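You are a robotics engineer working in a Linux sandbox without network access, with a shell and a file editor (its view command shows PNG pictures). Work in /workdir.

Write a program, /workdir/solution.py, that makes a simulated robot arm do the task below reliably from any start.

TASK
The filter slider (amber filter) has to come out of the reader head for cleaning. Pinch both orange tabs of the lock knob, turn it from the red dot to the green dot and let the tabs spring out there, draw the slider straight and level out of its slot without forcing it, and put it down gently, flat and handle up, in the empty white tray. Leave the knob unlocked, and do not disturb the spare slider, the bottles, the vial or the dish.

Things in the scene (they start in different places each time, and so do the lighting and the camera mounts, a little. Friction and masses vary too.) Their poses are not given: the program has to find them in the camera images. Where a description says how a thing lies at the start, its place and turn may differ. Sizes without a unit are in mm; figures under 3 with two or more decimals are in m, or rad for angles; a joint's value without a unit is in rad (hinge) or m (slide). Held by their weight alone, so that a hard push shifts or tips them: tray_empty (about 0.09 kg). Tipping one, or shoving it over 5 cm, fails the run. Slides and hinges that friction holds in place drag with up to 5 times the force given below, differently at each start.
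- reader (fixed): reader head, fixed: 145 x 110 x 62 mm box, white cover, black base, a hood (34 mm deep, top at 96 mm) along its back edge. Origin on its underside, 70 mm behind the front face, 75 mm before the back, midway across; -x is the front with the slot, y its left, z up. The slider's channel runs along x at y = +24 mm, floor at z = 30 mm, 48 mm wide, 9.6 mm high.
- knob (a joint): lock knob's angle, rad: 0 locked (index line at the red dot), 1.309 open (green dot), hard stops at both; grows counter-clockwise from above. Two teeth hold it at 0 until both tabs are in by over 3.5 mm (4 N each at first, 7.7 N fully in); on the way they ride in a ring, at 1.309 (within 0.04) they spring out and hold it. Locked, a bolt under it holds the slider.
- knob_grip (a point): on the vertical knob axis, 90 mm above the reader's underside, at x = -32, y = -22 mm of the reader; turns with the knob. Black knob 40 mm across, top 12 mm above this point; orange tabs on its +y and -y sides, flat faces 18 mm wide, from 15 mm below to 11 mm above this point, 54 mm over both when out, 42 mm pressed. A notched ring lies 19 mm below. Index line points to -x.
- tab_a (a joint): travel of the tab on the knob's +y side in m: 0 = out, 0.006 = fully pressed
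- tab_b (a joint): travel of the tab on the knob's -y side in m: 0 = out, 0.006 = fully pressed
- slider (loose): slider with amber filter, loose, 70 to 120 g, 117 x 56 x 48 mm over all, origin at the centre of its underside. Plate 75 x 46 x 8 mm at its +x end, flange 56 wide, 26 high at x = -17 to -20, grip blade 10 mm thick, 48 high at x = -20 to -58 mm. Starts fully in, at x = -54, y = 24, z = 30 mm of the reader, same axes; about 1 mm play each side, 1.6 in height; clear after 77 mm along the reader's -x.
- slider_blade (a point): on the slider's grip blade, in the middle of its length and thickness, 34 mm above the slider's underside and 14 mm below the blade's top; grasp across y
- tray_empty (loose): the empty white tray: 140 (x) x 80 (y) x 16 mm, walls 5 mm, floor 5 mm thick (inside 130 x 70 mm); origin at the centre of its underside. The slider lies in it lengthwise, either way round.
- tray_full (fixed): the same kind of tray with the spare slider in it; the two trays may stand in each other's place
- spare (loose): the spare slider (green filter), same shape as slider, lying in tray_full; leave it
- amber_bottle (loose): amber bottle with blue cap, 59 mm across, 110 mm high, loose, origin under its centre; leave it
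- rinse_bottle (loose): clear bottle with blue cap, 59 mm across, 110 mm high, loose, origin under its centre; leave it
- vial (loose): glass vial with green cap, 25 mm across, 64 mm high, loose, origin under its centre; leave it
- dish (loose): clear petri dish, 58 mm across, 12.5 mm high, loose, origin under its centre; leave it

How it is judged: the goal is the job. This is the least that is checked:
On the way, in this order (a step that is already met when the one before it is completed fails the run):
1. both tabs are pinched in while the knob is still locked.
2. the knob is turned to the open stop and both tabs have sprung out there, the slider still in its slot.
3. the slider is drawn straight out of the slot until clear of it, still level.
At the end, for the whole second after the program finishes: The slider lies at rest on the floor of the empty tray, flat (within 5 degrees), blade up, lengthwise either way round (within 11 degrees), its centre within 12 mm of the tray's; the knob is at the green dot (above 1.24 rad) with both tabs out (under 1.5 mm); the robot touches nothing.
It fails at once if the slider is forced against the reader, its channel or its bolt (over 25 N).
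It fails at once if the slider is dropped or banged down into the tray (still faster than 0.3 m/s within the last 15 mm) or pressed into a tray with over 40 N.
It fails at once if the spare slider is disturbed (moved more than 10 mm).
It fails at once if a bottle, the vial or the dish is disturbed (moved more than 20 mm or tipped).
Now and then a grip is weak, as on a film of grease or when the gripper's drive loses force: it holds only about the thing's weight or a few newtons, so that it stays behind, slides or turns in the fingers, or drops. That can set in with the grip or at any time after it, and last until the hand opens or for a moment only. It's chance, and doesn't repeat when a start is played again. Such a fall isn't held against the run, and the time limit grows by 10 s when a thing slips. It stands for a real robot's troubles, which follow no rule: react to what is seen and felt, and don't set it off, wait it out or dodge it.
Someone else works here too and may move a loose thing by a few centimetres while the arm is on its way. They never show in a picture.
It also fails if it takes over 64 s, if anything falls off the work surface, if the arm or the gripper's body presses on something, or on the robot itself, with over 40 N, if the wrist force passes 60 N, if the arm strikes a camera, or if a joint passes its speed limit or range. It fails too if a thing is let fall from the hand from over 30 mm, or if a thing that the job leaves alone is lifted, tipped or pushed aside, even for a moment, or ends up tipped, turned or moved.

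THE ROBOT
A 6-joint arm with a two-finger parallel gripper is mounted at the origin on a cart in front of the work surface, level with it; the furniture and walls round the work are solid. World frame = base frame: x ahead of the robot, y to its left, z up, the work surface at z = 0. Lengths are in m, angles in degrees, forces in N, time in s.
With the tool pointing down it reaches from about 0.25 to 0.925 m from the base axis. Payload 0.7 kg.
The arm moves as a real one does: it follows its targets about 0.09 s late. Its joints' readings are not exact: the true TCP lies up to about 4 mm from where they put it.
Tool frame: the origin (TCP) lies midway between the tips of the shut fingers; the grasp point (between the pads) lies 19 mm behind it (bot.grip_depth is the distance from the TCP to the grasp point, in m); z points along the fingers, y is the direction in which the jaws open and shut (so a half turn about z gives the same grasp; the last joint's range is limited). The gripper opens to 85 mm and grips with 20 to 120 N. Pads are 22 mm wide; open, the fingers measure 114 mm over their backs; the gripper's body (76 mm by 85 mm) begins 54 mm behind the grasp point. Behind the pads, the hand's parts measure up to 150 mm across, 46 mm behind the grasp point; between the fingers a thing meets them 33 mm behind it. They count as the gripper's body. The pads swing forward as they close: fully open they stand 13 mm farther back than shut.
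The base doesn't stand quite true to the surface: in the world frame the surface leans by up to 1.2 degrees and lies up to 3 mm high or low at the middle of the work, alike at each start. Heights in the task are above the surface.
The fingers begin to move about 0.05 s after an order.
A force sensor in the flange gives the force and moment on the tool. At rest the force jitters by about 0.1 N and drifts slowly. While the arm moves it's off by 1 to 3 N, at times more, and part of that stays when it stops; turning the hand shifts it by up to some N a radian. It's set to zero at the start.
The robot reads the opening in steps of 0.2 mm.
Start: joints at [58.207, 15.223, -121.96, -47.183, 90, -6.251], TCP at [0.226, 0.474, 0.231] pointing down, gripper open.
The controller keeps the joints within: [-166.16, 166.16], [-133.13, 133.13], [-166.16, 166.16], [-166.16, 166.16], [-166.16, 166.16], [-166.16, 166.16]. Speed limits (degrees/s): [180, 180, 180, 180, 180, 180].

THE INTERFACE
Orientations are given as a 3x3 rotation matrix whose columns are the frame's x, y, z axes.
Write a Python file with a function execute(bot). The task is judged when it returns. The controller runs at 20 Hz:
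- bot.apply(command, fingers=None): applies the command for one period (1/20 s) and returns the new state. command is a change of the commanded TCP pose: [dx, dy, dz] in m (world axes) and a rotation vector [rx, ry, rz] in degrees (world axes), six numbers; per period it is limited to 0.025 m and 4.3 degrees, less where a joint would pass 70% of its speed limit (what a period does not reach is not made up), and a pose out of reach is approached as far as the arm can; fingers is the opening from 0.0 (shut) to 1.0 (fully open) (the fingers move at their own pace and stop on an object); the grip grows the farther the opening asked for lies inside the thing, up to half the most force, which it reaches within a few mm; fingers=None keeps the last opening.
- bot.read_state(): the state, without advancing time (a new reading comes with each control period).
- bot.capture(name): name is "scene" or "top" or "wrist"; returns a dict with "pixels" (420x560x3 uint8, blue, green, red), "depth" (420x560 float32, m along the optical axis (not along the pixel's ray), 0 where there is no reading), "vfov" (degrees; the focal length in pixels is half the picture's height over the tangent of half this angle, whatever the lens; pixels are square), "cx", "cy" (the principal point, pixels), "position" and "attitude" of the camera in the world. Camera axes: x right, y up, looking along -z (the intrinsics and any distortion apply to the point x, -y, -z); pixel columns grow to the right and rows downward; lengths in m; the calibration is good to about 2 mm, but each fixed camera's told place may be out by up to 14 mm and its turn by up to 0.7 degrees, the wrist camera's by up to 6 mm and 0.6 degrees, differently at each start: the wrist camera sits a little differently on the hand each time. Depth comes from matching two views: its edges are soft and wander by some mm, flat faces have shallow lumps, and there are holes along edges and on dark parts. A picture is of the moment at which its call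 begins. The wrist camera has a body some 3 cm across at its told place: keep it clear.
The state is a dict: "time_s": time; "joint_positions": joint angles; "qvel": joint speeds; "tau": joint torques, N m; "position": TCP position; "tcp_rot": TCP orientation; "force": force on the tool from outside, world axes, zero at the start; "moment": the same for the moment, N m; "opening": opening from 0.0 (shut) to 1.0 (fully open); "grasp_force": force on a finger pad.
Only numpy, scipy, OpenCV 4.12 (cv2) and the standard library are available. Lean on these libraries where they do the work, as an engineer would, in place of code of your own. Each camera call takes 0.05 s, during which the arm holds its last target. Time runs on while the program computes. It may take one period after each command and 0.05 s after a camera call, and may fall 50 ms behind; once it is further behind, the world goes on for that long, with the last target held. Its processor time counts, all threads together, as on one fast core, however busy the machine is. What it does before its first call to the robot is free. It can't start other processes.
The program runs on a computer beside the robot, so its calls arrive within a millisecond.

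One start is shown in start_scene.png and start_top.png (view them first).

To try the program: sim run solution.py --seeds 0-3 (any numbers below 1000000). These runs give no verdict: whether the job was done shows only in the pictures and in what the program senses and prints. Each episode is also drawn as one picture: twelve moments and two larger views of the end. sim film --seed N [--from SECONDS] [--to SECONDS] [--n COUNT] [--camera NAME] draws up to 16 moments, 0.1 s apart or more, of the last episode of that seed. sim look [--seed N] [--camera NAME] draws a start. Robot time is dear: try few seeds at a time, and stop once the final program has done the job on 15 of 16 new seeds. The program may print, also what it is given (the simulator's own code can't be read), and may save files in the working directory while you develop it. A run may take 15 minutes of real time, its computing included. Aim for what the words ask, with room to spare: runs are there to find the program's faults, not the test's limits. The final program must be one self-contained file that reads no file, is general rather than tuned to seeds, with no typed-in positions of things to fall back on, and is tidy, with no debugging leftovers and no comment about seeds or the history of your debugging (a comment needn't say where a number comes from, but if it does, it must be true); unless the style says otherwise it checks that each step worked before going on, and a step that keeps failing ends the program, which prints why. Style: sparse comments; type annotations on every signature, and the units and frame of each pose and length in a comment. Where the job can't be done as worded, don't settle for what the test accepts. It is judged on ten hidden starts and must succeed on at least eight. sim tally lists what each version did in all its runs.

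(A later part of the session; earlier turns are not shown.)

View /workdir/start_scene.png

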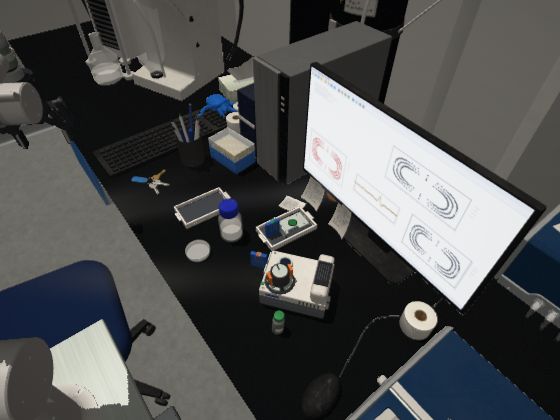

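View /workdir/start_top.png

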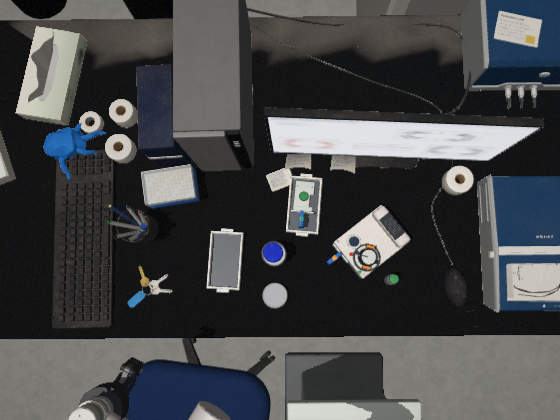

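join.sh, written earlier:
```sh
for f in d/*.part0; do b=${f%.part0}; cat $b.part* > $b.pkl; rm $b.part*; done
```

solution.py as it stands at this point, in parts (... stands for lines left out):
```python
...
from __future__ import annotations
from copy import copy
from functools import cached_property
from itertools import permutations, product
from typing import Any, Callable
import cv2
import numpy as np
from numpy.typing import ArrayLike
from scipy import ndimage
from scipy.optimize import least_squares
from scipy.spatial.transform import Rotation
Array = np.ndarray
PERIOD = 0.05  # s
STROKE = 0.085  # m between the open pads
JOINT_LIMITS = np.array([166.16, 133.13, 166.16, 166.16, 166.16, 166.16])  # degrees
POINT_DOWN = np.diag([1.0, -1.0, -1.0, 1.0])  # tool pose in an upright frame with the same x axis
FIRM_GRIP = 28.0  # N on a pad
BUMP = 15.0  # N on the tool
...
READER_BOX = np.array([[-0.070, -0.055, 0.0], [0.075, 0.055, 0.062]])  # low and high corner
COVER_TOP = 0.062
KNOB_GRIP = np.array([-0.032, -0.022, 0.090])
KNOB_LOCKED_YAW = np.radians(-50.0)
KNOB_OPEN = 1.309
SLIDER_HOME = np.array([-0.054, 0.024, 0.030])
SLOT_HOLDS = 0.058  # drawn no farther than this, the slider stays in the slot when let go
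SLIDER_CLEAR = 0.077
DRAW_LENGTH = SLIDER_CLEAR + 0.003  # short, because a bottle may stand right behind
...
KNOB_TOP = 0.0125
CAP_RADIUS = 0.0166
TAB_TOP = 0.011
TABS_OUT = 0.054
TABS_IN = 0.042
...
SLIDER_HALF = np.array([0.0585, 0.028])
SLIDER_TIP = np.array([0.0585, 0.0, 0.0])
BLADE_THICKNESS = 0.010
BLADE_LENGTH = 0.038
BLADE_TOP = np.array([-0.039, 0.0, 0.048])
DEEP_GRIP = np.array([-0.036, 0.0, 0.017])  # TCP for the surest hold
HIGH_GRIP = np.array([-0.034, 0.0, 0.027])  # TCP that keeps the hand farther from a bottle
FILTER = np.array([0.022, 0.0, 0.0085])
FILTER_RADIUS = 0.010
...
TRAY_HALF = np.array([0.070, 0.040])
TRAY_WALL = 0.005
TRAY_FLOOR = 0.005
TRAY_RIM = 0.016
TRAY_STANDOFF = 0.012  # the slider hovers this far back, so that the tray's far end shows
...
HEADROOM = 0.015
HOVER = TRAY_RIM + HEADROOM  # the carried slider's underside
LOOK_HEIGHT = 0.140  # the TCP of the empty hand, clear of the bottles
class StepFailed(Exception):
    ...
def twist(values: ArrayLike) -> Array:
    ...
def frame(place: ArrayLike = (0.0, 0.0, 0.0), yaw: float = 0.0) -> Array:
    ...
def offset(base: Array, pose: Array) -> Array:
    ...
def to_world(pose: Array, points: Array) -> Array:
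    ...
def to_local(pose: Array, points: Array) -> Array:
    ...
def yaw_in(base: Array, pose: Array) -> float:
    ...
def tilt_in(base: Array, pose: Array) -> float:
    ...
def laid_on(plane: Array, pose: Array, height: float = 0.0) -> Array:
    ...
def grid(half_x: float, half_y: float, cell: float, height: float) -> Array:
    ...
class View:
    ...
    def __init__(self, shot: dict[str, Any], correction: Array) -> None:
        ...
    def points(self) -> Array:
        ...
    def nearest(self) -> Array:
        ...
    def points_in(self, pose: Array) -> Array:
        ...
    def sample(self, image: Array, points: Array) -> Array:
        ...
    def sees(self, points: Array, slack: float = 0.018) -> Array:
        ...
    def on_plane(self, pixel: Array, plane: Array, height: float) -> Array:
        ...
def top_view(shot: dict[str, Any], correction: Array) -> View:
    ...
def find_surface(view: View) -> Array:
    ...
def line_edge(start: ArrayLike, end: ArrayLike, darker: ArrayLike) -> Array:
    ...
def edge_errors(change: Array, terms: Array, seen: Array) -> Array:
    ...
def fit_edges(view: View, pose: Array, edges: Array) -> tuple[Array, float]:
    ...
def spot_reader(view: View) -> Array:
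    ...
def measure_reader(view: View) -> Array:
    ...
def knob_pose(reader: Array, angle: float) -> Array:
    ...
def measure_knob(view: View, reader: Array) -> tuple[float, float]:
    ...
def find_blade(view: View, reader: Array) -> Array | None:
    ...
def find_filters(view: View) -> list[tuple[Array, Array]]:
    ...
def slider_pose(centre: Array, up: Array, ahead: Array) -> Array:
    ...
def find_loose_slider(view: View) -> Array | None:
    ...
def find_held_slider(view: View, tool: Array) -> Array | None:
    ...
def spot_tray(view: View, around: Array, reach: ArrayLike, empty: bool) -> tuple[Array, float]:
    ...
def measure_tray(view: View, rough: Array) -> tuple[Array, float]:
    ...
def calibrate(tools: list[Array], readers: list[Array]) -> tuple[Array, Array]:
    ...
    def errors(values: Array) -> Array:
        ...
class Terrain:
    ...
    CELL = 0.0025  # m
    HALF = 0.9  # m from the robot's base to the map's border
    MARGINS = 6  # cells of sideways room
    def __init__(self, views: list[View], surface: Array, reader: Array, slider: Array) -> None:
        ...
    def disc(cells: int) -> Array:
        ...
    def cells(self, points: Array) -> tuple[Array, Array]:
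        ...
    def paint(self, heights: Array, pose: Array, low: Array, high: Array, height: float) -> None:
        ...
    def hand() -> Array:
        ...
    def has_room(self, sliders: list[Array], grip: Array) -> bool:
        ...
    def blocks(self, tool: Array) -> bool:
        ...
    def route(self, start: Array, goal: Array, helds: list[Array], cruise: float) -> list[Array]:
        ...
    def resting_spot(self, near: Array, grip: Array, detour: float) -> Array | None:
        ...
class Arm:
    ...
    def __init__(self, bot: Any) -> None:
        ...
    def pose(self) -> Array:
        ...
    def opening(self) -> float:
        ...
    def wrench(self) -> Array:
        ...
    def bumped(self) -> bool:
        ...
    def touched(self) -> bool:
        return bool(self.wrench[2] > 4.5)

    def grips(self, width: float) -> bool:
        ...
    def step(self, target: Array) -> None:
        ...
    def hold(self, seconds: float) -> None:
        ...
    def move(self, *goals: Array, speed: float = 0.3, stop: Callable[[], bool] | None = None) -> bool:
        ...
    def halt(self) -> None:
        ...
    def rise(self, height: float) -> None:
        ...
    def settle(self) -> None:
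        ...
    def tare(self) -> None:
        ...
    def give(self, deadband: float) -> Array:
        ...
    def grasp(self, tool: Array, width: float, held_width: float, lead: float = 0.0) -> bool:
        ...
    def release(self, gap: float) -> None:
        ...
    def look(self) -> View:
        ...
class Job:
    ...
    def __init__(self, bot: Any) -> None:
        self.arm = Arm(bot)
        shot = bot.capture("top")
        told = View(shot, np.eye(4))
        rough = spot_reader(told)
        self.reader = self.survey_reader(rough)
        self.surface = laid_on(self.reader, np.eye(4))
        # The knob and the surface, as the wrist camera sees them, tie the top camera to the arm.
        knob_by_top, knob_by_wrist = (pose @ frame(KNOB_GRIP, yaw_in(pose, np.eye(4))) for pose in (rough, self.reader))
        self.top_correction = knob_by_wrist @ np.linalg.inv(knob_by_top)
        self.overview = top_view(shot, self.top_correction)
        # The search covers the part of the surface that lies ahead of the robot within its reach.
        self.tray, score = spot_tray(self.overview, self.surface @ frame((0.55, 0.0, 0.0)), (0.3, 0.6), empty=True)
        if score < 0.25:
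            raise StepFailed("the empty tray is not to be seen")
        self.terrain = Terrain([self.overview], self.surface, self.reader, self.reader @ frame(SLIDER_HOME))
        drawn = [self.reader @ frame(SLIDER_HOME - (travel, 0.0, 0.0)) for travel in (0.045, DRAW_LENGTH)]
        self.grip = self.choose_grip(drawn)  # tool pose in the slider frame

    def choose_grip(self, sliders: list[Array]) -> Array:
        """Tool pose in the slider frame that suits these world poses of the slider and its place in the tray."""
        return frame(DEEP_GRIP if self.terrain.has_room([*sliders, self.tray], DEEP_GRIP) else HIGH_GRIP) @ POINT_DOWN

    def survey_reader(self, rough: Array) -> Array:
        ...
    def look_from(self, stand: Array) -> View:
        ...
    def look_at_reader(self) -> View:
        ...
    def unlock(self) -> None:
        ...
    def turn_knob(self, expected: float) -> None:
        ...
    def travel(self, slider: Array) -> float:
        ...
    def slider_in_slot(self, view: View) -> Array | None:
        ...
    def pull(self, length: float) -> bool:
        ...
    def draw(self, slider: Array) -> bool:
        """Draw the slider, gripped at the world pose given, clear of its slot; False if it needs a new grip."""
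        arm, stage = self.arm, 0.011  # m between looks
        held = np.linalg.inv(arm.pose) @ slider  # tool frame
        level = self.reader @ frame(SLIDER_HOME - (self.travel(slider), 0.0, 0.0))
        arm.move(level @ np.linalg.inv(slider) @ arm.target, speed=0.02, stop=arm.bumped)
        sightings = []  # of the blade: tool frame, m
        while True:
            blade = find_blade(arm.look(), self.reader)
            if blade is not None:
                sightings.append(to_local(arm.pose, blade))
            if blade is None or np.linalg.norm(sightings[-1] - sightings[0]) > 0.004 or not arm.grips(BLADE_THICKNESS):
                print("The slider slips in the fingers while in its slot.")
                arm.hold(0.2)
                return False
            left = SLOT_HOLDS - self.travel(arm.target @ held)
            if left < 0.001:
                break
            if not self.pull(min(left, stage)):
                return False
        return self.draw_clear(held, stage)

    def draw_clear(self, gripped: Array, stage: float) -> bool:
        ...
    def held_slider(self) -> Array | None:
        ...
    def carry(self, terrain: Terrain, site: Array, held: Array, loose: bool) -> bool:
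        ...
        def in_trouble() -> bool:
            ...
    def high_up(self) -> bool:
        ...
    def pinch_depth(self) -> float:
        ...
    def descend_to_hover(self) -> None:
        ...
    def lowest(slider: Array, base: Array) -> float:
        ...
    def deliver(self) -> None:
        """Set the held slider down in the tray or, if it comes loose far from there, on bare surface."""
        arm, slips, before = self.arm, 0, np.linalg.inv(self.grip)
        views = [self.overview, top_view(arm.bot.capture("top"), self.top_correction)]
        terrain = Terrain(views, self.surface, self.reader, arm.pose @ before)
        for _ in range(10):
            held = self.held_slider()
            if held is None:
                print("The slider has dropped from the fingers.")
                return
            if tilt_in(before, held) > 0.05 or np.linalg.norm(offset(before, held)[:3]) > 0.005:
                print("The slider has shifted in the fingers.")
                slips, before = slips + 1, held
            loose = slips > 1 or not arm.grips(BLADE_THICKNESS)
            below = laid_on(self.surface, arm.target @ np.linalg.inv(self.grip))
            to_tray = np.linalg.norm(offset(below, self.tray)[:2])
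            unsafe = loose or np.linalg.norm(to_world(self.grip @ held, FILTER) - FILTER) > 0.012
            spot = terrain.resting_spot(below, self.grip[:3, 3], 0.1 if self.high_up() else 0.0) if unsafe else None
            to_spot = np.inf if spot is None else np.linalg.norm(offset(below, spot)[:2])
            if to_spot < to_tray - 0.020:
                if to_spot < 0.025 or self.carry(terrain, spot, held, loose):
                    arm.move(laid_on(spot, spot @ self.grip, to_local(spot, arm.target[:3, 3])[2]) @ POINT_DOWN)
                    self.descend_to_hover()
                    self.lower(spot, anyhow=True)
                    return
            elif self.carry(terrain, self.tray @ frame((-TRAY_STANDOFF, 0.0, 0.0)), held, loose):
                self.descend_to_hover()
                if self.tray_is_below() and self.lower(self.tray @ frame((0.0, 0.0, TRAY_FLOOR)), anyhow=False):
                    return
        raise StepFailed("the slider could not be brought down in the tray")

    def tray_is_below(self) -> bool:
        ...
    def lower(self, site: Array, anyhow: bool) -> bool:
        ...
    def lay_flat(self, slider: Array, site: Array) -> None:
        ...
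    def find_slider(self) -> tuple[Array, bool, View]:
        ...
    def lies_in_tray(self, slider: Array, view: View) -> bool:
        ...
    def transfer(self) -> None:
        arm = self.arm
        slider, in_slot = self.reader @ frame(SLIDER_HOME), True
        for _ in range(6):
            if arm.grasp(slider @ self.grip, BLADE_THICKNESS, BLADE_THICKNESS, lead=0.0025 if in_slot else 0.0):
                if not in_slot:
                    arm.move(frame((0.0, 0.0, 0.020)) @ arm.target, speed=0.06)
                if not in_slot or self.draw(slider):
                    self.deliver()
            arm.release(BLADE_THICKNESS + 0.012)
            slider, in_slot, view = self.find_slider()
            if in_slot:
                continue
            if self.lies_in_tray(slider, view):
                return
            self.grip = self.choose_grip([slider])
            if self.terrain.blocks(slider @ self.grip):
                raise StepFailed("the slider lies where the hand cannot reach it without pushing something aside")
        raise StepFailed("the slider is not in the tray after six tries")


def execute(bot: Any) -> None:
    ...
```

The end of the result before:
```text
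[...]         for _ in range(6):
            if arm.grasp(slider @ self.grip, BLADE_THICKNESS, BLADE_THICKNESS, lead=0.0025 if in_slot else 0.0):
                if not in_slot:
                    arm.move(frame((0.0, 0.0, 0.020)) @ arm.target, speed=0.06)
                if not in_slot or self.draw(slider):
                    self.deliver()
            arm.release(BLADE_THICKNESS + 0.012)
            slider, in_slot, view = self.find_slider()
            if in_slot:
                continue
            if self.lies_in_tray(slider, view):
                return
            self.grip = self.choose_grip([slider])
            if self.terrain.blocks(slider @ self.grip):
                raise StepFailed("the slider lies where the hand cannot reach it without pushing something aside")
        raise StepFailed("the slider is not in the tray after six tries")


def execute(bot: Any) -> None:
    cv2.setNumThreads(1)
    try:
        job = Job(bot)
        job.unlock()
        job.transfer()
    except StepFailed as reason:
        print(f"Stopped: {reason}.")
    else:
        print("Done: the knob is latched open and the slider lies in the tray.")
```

```bash
cd /workdir; python3 - <<'E'
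s=open('solution.py').read()
def rep(a,b):
    global s
    assert s.count(a)==1,(s.count(a),a); s=s.replace(a,b)
rep("self.wrench[2] > 4.5","self.wrench[2] > 5.0")
rep("if blade is None or np.linalg.norm(sightings[-1] - sightings[0]) > 0.004 or not arm.grips(BLADE_THICKNESS):","shifted = bool(sightings) and np.linalg.norm(sightings[-1] - sightings[0]) > 0.004\n            if shifted or not arm.grips(BLADE_THICKNESS):")
rep("if it comes loose far from there, on bare surface.","if it comes loose on the way, close by for a new grip.")
rep("        self.terrain = Terrain(","        self.first_terrain = Terrain(")
s=s.replace("self.terrain.blocks","self.first_terrain.blocks")
rep("        return frame(DEEP_GRIP if self.terrain.has_room([*sliders, self.tray], DEEP_GRIP) else HIGH_GRIP) @ POINT_DOWN","        roomy = self.first_terrain.has_room([*sliders, self.tray], DEEP_GRIP)\n        return frame(DEEP_GRIP if roomy else HIGH_GRIP) @ POINT_DOWN")
open('solution.py','w').write(s)
E
awk 'length>120' solution.py; sim run solution.py --seeds 100-107
```

```text
seed 100: ran (32.85 s, 0.55 s of it while the program computed)
  peaks (forces smoothed over 0.04 s; joint_speed as a share of its limit): {'wrist_N': 25.46, 'joint_speed': 0.41}
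  printed:
    Done: the knob is latched open and the slider lies in the tray.
seed 101: ran (34.24 s, 0.54 s of it while the program computed)
  peaks (forces smoothed over 0.04 s; joint_speed as a share of its limit): {'wrist_N': 26.55, 'joint_speed': 0.46}
  printed:
    Done: the knob is latched open and the slider lies in the tray.
seed 102: ran (46.56 s, 0.61 s of it while the program computed)
  peaks (forces smoothed over 0.04 s; joint_speed as a share of its limit): {'wrist_N': 19.92, 'joint_speed': 0.42}; upsets: ['tray_empty was moved 26 mm at 36.9 s']
  printed:
    The fingers have no firm hold.
    The fingers have no firm hold.
    The slider slips in the fingers while in its slot.
    Done: the knob is latched open and the slider lies in the tray.
seed 103: ran (34.48 s, 0.62 s of it while the program computed)
  peaks (forces smoothed over 0.04 s; joint_speed as a share of its limit): {'wrist_N': 18.59, 'joint_speed': 0.43}; upsets: ['tray_empty was moved 18 mm at 1.5 s']
  printed:
    Done: the knob is latched open and the slider lies in the tray.
seed 104: ran (33.22 s, 0.47 s of it while the program computed)
  peaks (forces smoothed over 0.04 s; joint_speed as a share of its limit): {'wrist_N': 20.12, 'joint_speed': 0.4}
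  printed:
    Done: the knob is latched open and the slider lies in the tray.
seed 105: ran (25.11 s, 0.41 s of it while the program computed)
  peaks (forces smoothed over 0.04 s; joint_speed as a share of its limit): {'wrist_N': 22.78, 'joint_speed': 0.42}
  printed:
    Stopped: there is no room for the hand on the way to the tray.
seed 106: ran (34.02 s, 0.52 s of it while the program computed)
  peaks (forces smoothed over 0.04 s; joint_speed as a share of its limit): {'wrist_N': 25.59, 'joint_speed': 0.43}
  printed:
    Done: the knob is latched open and the slider lies in the tray.
seed 107: ran (32.82 s, 0.53 s of it while the program computed)
  peaks (forces smoothed over 0.04 s; joint_speed as a share of its limit): {'wrist_N': 22.76, 'joint_speed': 0.42}
  printed:
    Done: the knob is latched open and the slider lies in the tray.
seed 100 drawn, picture: /workdir/pics/film_68_100.png
seed 101 drawn, picture: /workdir/pics/film_68_101.png
seed 102 drawn, picture: /workdir/pics/film_68_102.png
seed 103 drawn, picture: /workdir/pics/film_68_103.png
seed 104 drawn, picture: /workdir/pics/film_68_104.png
seed 105 drawn, picture: /workdir/pics/film_68_105.png
seed 106 drawn, picture: /workdir/pics/film_68_106.png
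seed 107 drawn, picture: /workdir/pics/film_68_107.png
8 run
```

View /workdir/pics/film_68_105.png

```bash
cd /workdir; cat >> dbg.py <<'E'
_ro=Terrain.route
def _ro2(s,a,b,h,c):
    import pickle;pickle.dump((s.safe[:,440:720,200:600],s.surface,a,b,h,c),open('/workdir/d/route.pkl','wb'))
    return _ro(s,a,b,h,c)
Terrain.route=_ro2
E
cat solution.py dbg.py h.py > dev.py; sim run dev.py --seeds 105; sh join.sh; python3 - <<'E'
from solution import *
import pickle
np.set_printoptions(precision=3,suppress=True,linewidth=170)
safe,S,a,b,h,c=pickle.load(open('d/route.pkl','rb'));print(a[:3,3],b[:3,3])
im=cv2.applyColorMap(np.clip(safe[0]/.45*255,0,255).astype('u1'),cv2.COLORMAP_TURBO)
for T in(a,b):
    p=to_local(S,to_world(T@POINT_DOWN,Terrain.hand()));i=np.rint((p[:,:2]+.9)/.0025).astype(int)-(440,200);im[i[:,0],i[:,1]]=255
cv2.imwrite('a.png',cv2.resize(im[::-1,::-1],None,fx=3,fy=3,interpolation=0))
E
```

View /workdir/a.png

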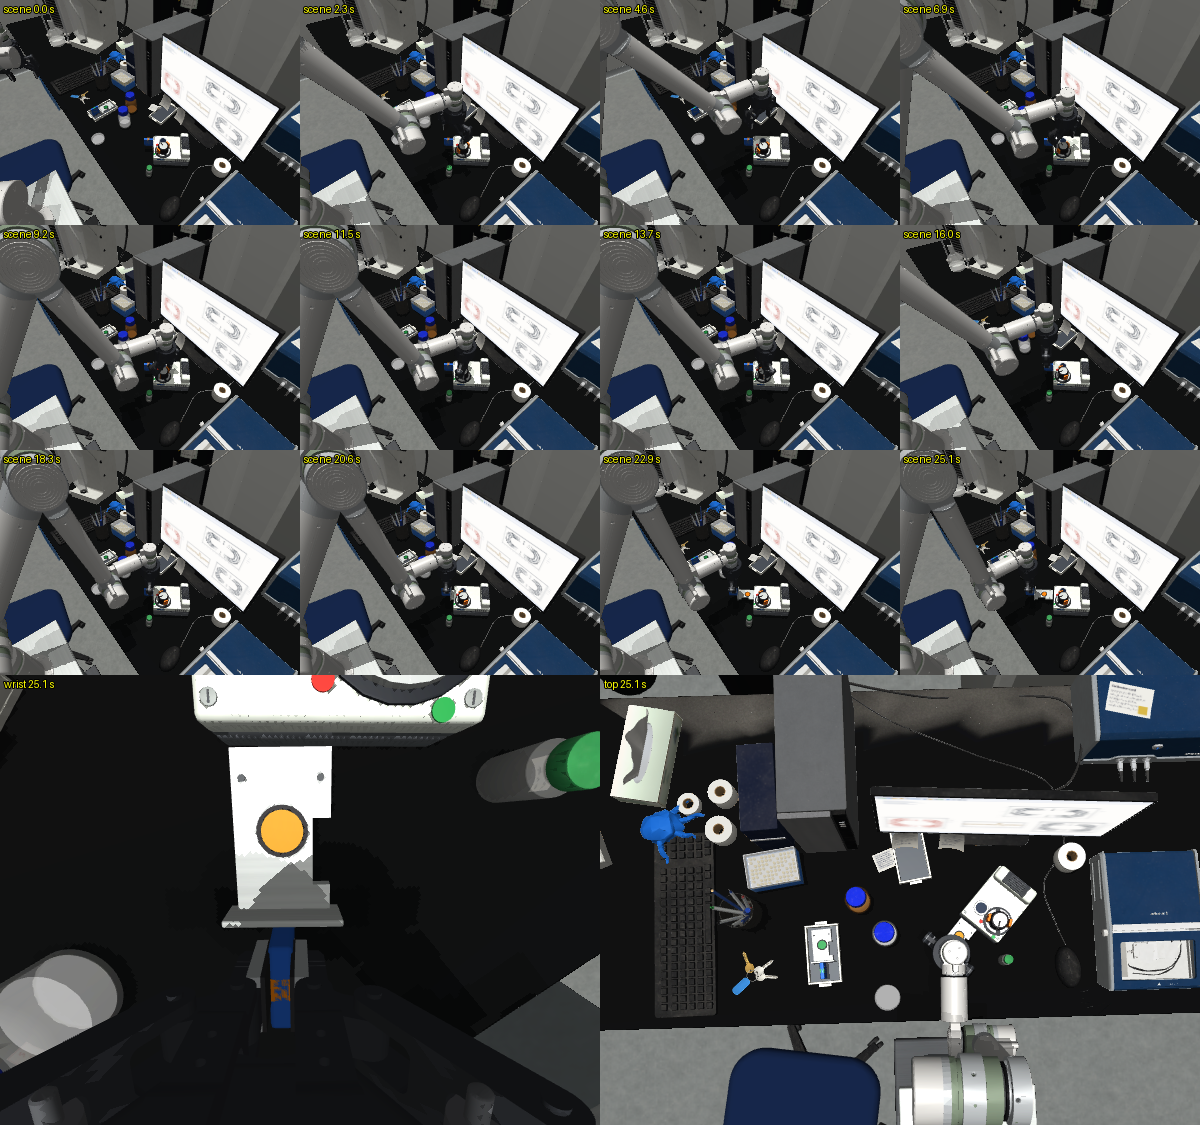

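```text
seed 105: ran (25.13 s, 0.43 s of it while the program computed)
  peaks (forces smoothed over 0.04 s; joint_speed as a share of its limit): {'wrist_N': 16.97, 'joint_speed': 0.42}
  printed:
       calibrate (array([-0.0018, -0.0049, -0.    , -0.0019, -0.0009, -0.0007]), array([ 0.5672, -0.0801,  0.0051, -0.0072,  0.0086, -0.6995]))
       measure_knob [1.2392 0.0546]
    Stopped: there is no room for the hand on the way to the tray.
    log 9064
seed 105 drawn, picture: /workdir/pics/film_69_105.png
1 run
[0.455 0.046 0.063] [0.662 0.11  0.03 ]
```

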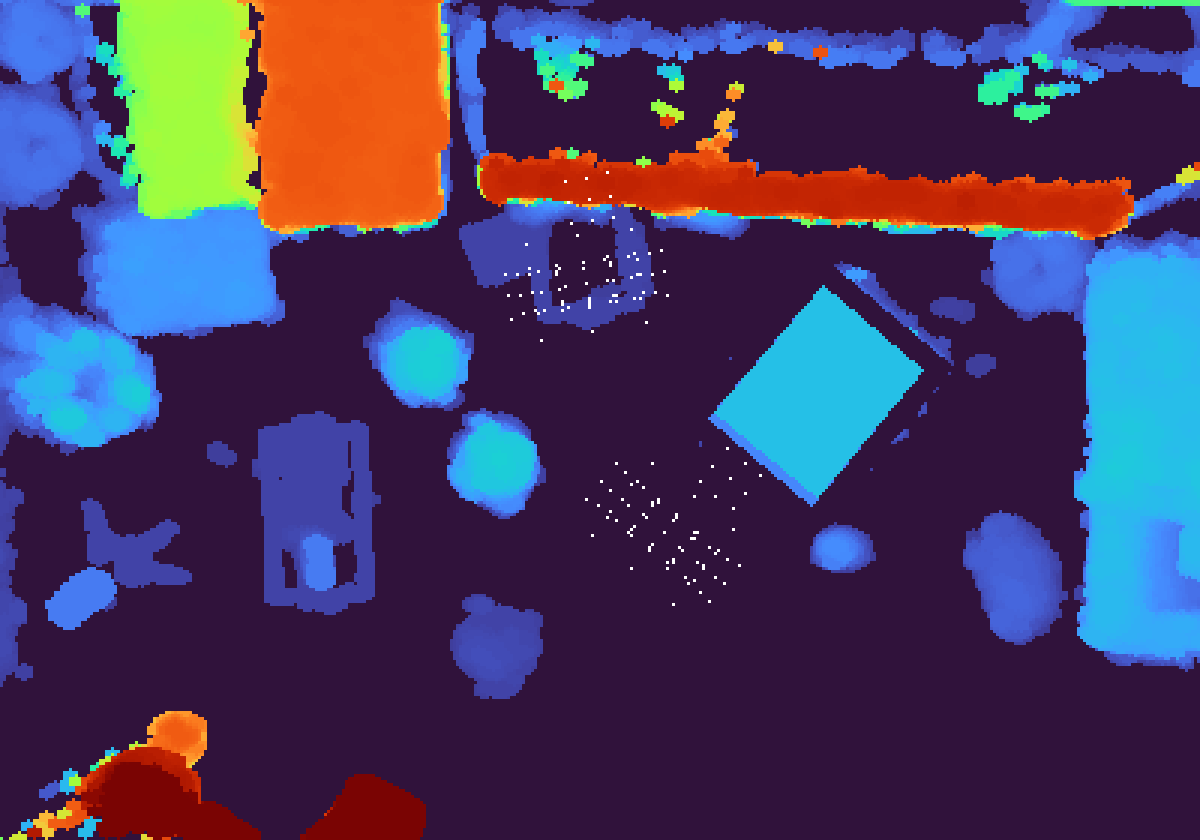

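```bash
cd /workdir; cat > kin.py <<'E'
from solution import *
import pickle
np.set_printoptions(precision=3,suppress=True,linewidth=170)
S=[]
for k in('4150','4361','7829','3834'): S+=[l[3] for l in pickle.load(open(f'd/run{k}.pkl','rb'))[0][::5]]
Q=np.radians([s['joint_positions'] for s in S]);P=np.array([s['position'] for s in S]);RR=np.array([s['tcp_rot'] for s in S])
R=lambda a,q:Rotation.from_euler(a,q).as_matrix()
def chain(q,s5):
    r1=R('z',q[0]);r2=r1@R('y',q[1]);r3=r2@R('y',-q[2]);r4=r3@R('y',q[3]);r5=r4@R('z',s5*(q[4]-np.pi/2));return r1,r2,r3,r4,r5
for s5 in(1,-1):
    C=[chain(q,s5) for q in Q];e=np.abs(np.array([c[4][:,0] for c in C])-RR[:,:,2]).max();print(s5,e)
    if e<.01:break
cols=lambda c:np.c_[c[0][:,2],c[0][:,1],c[1][:,2],c[2][:,2],c[3][:,2],c[4][:,0]]
A=np.vstack([cols(c) for c in C]);L,res,*_=np.linalg.lstsq(A,P.ravel(),rcond=None);print(L,np.abs(A@L-P.ravel()).max())
for p,yaw in(((.37,.02,.05),-40),((.35,0,.05),-27),((.45,.05,.05),-45),((.42,.2,.05),-57),((.68,.11,.025),10),((.42,.1,.02),-30)):
  for lean in(0,.26,.44):
    z=-(R('z',np.radians(yaw))@R('y',-lean))[:,2]
    q=least_squares(lambda q:np.r_[cols(chain(q,s5))@L-p,chain(q,s5)[4][:,0]-z],np.radians([0,25,-135,-70,90])).x
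    J=np.cumsum(cols(chain(q,s5))*L,1);print(p,lean,np.degrees(q).round(),'j4',J[:,3],'j5',J[:,4])
E
python3 kin.py; python3 - <<'E'
from solution import *
import pickle
for k in('3499','4150'):
  log,shots=pickle.load(open(f'/workdir/d/run{k}.pkl','rb'))
  P=np.vstack([View(c,np.eye(4)).points[c['depth']>0][::3] for n,c,s in shots[-12:] if n=='wrist'])
  for y in(.1,.2,.15):
    print(k,y,[(x,np.percentile(q[:,2],[5,50]).round(3).tolist()) for x in(.70,.71,.72,.73,.74,.75) for q in [P[(abs(P[:,0]-x)<.005)&(abs(P[:,1]-y)<.01)&(P[:,2]>.045)]] if len(q)>10])
c=[c for n,c,s in shots if n=='scene'][0];v=View(c,np.eye(4));P=v.points_in(find_surface(v))[(v.grey>200)&(c['depth']>0)];q=P[(P[:,0]>.7)&(abs(P[:,1]+.05)<.03)&(P[:,2]>.03)];print(np.percentile(q[:,2],[.1,1]))
E
```

```text
1 6.852157730108388e-16
[0.255 0.057 0.461 0.344 0.167 0.216] 8.326672684688674e-16
(0.37, 0.02, 0.05) 0 [  -6.   44. -157. -110.   90.] j4 [0.204 0.037 0.266] j5 [0.37  0.02  0.266]
(0.37, 0.02, 0.05) 0.26 [  -0.   63. -163. -147.   81.] j4 [0.164 0.056 0.225] j5 [0.327 0.056 0.259]
(0.37, 0.02, 0.05) 0.44 [   4.   78. -164. -171.   73.] j4 [0.142 0.068 0.192] j5 [0.3   0.079 0.245]
(0.35, 0, 0.05) 0 [  -9.   46. -161. -117.   90.] j4 [0.185 0.027 0.266] j5 [0.35  0.    0.266]
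(0.35, 0, 0.05) 0.26 [  -6.  133. -191. -248.   85.] j4 [0.139 0.043 0.218] j5 [0.301 0.025 0.259]
(0.35, 0, 0.05) 0.44 [  -3.  150. -190. -273.   80.] j4 [0.115 0.051 0.179] j5 [0.268 0.042 0.245]
(0.45, 0.05, 0.05) 0 [  -1.   40. -142.  -92.   90.] j4 [0.283 0.053 0.266] j5 [0.45  0.05  0.266]
(0.45, 0.05, 0.05) 0.26 [   4.   48. -147. -115.   79.] j4 [0.246 0.076 0.23 ] j5 [0.411 0.089 0.259]
(0.45, 0.05, 0.05) 0.44 [   8.   56. -149. -131.   70.] j4 [0.226 0.091 0.2  ] j5 [0.385 0.115 0.245]
(0.42, 0.2, 0.05) 0 [  18.   40. -140.  -90.   90.] j4 [0.261 0.147 0.266] j5 [0.42  0.2   0.266]
(0.42, 0.2, 0.05) 0.26 [  25.   42. -141.  -95.   75.] j4 [0.239 0.175 0.253] j5 [0.39  0.247 0.259]
(0.42, 0.2, 0.05) 0.44 [  30.   45. -141.  -97.   65.] j4 [0.225 0.194 0.241] j5 [0.37  0.277 0.245]
(0.68, 0.11, 0.025) 0 [   4.   51. -101.  -62.   90.] j4 [0.513 0.097 0.241] j5 [0.68  0.11  0.241]
(0.68, 0.11, 0.025) 0.26 [   4.   55. -110.  -89.   92.] j4 [0.464 0.089 0.191] j5 [0.625 0.1   0.234]
(0.68, 0.11, 0.025) 0.44 [   4.   59. -113. -107.   93.] j4 [0.438 0.085 0.149] j5 [0.589 0.094 0.22 ]
(0.42, 0.1, 0.02) 0 [   6.   47. -146. -102.   90.] j4 [0.254 0.083 0.236] j5 [0.42  0.1   0.236]
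(0.42, 0.1, 0.02) 0.26 [  11.   58. -151. -131.   80.] j4 [0.211 0.098 0.195] j5 [0.372 0.128 0.229]
(0.42, 0.1, 0.02) 0.44 [  14.   68. -152. -148.   73.] j4 [0.187 0.107 0.162] j5 [0.34  0.146 0.215]
3499 0.1 [(0.72, [0.045, 0.046])]
3499 0.2 []
3499 0.15 [(0.7, [0.046, 0.05]), (0.71, [0.045, 0.047]), (0.72, [0.046, 0.056]), (0.73, [0.066, 0.072])]
4150 0.1 []
4150 0.2 []
4150 0.15 [(0.72, [0.045, 0.049]), (0.73, [0.052, 0.063])]
[0.10408413 0.11017826]
```

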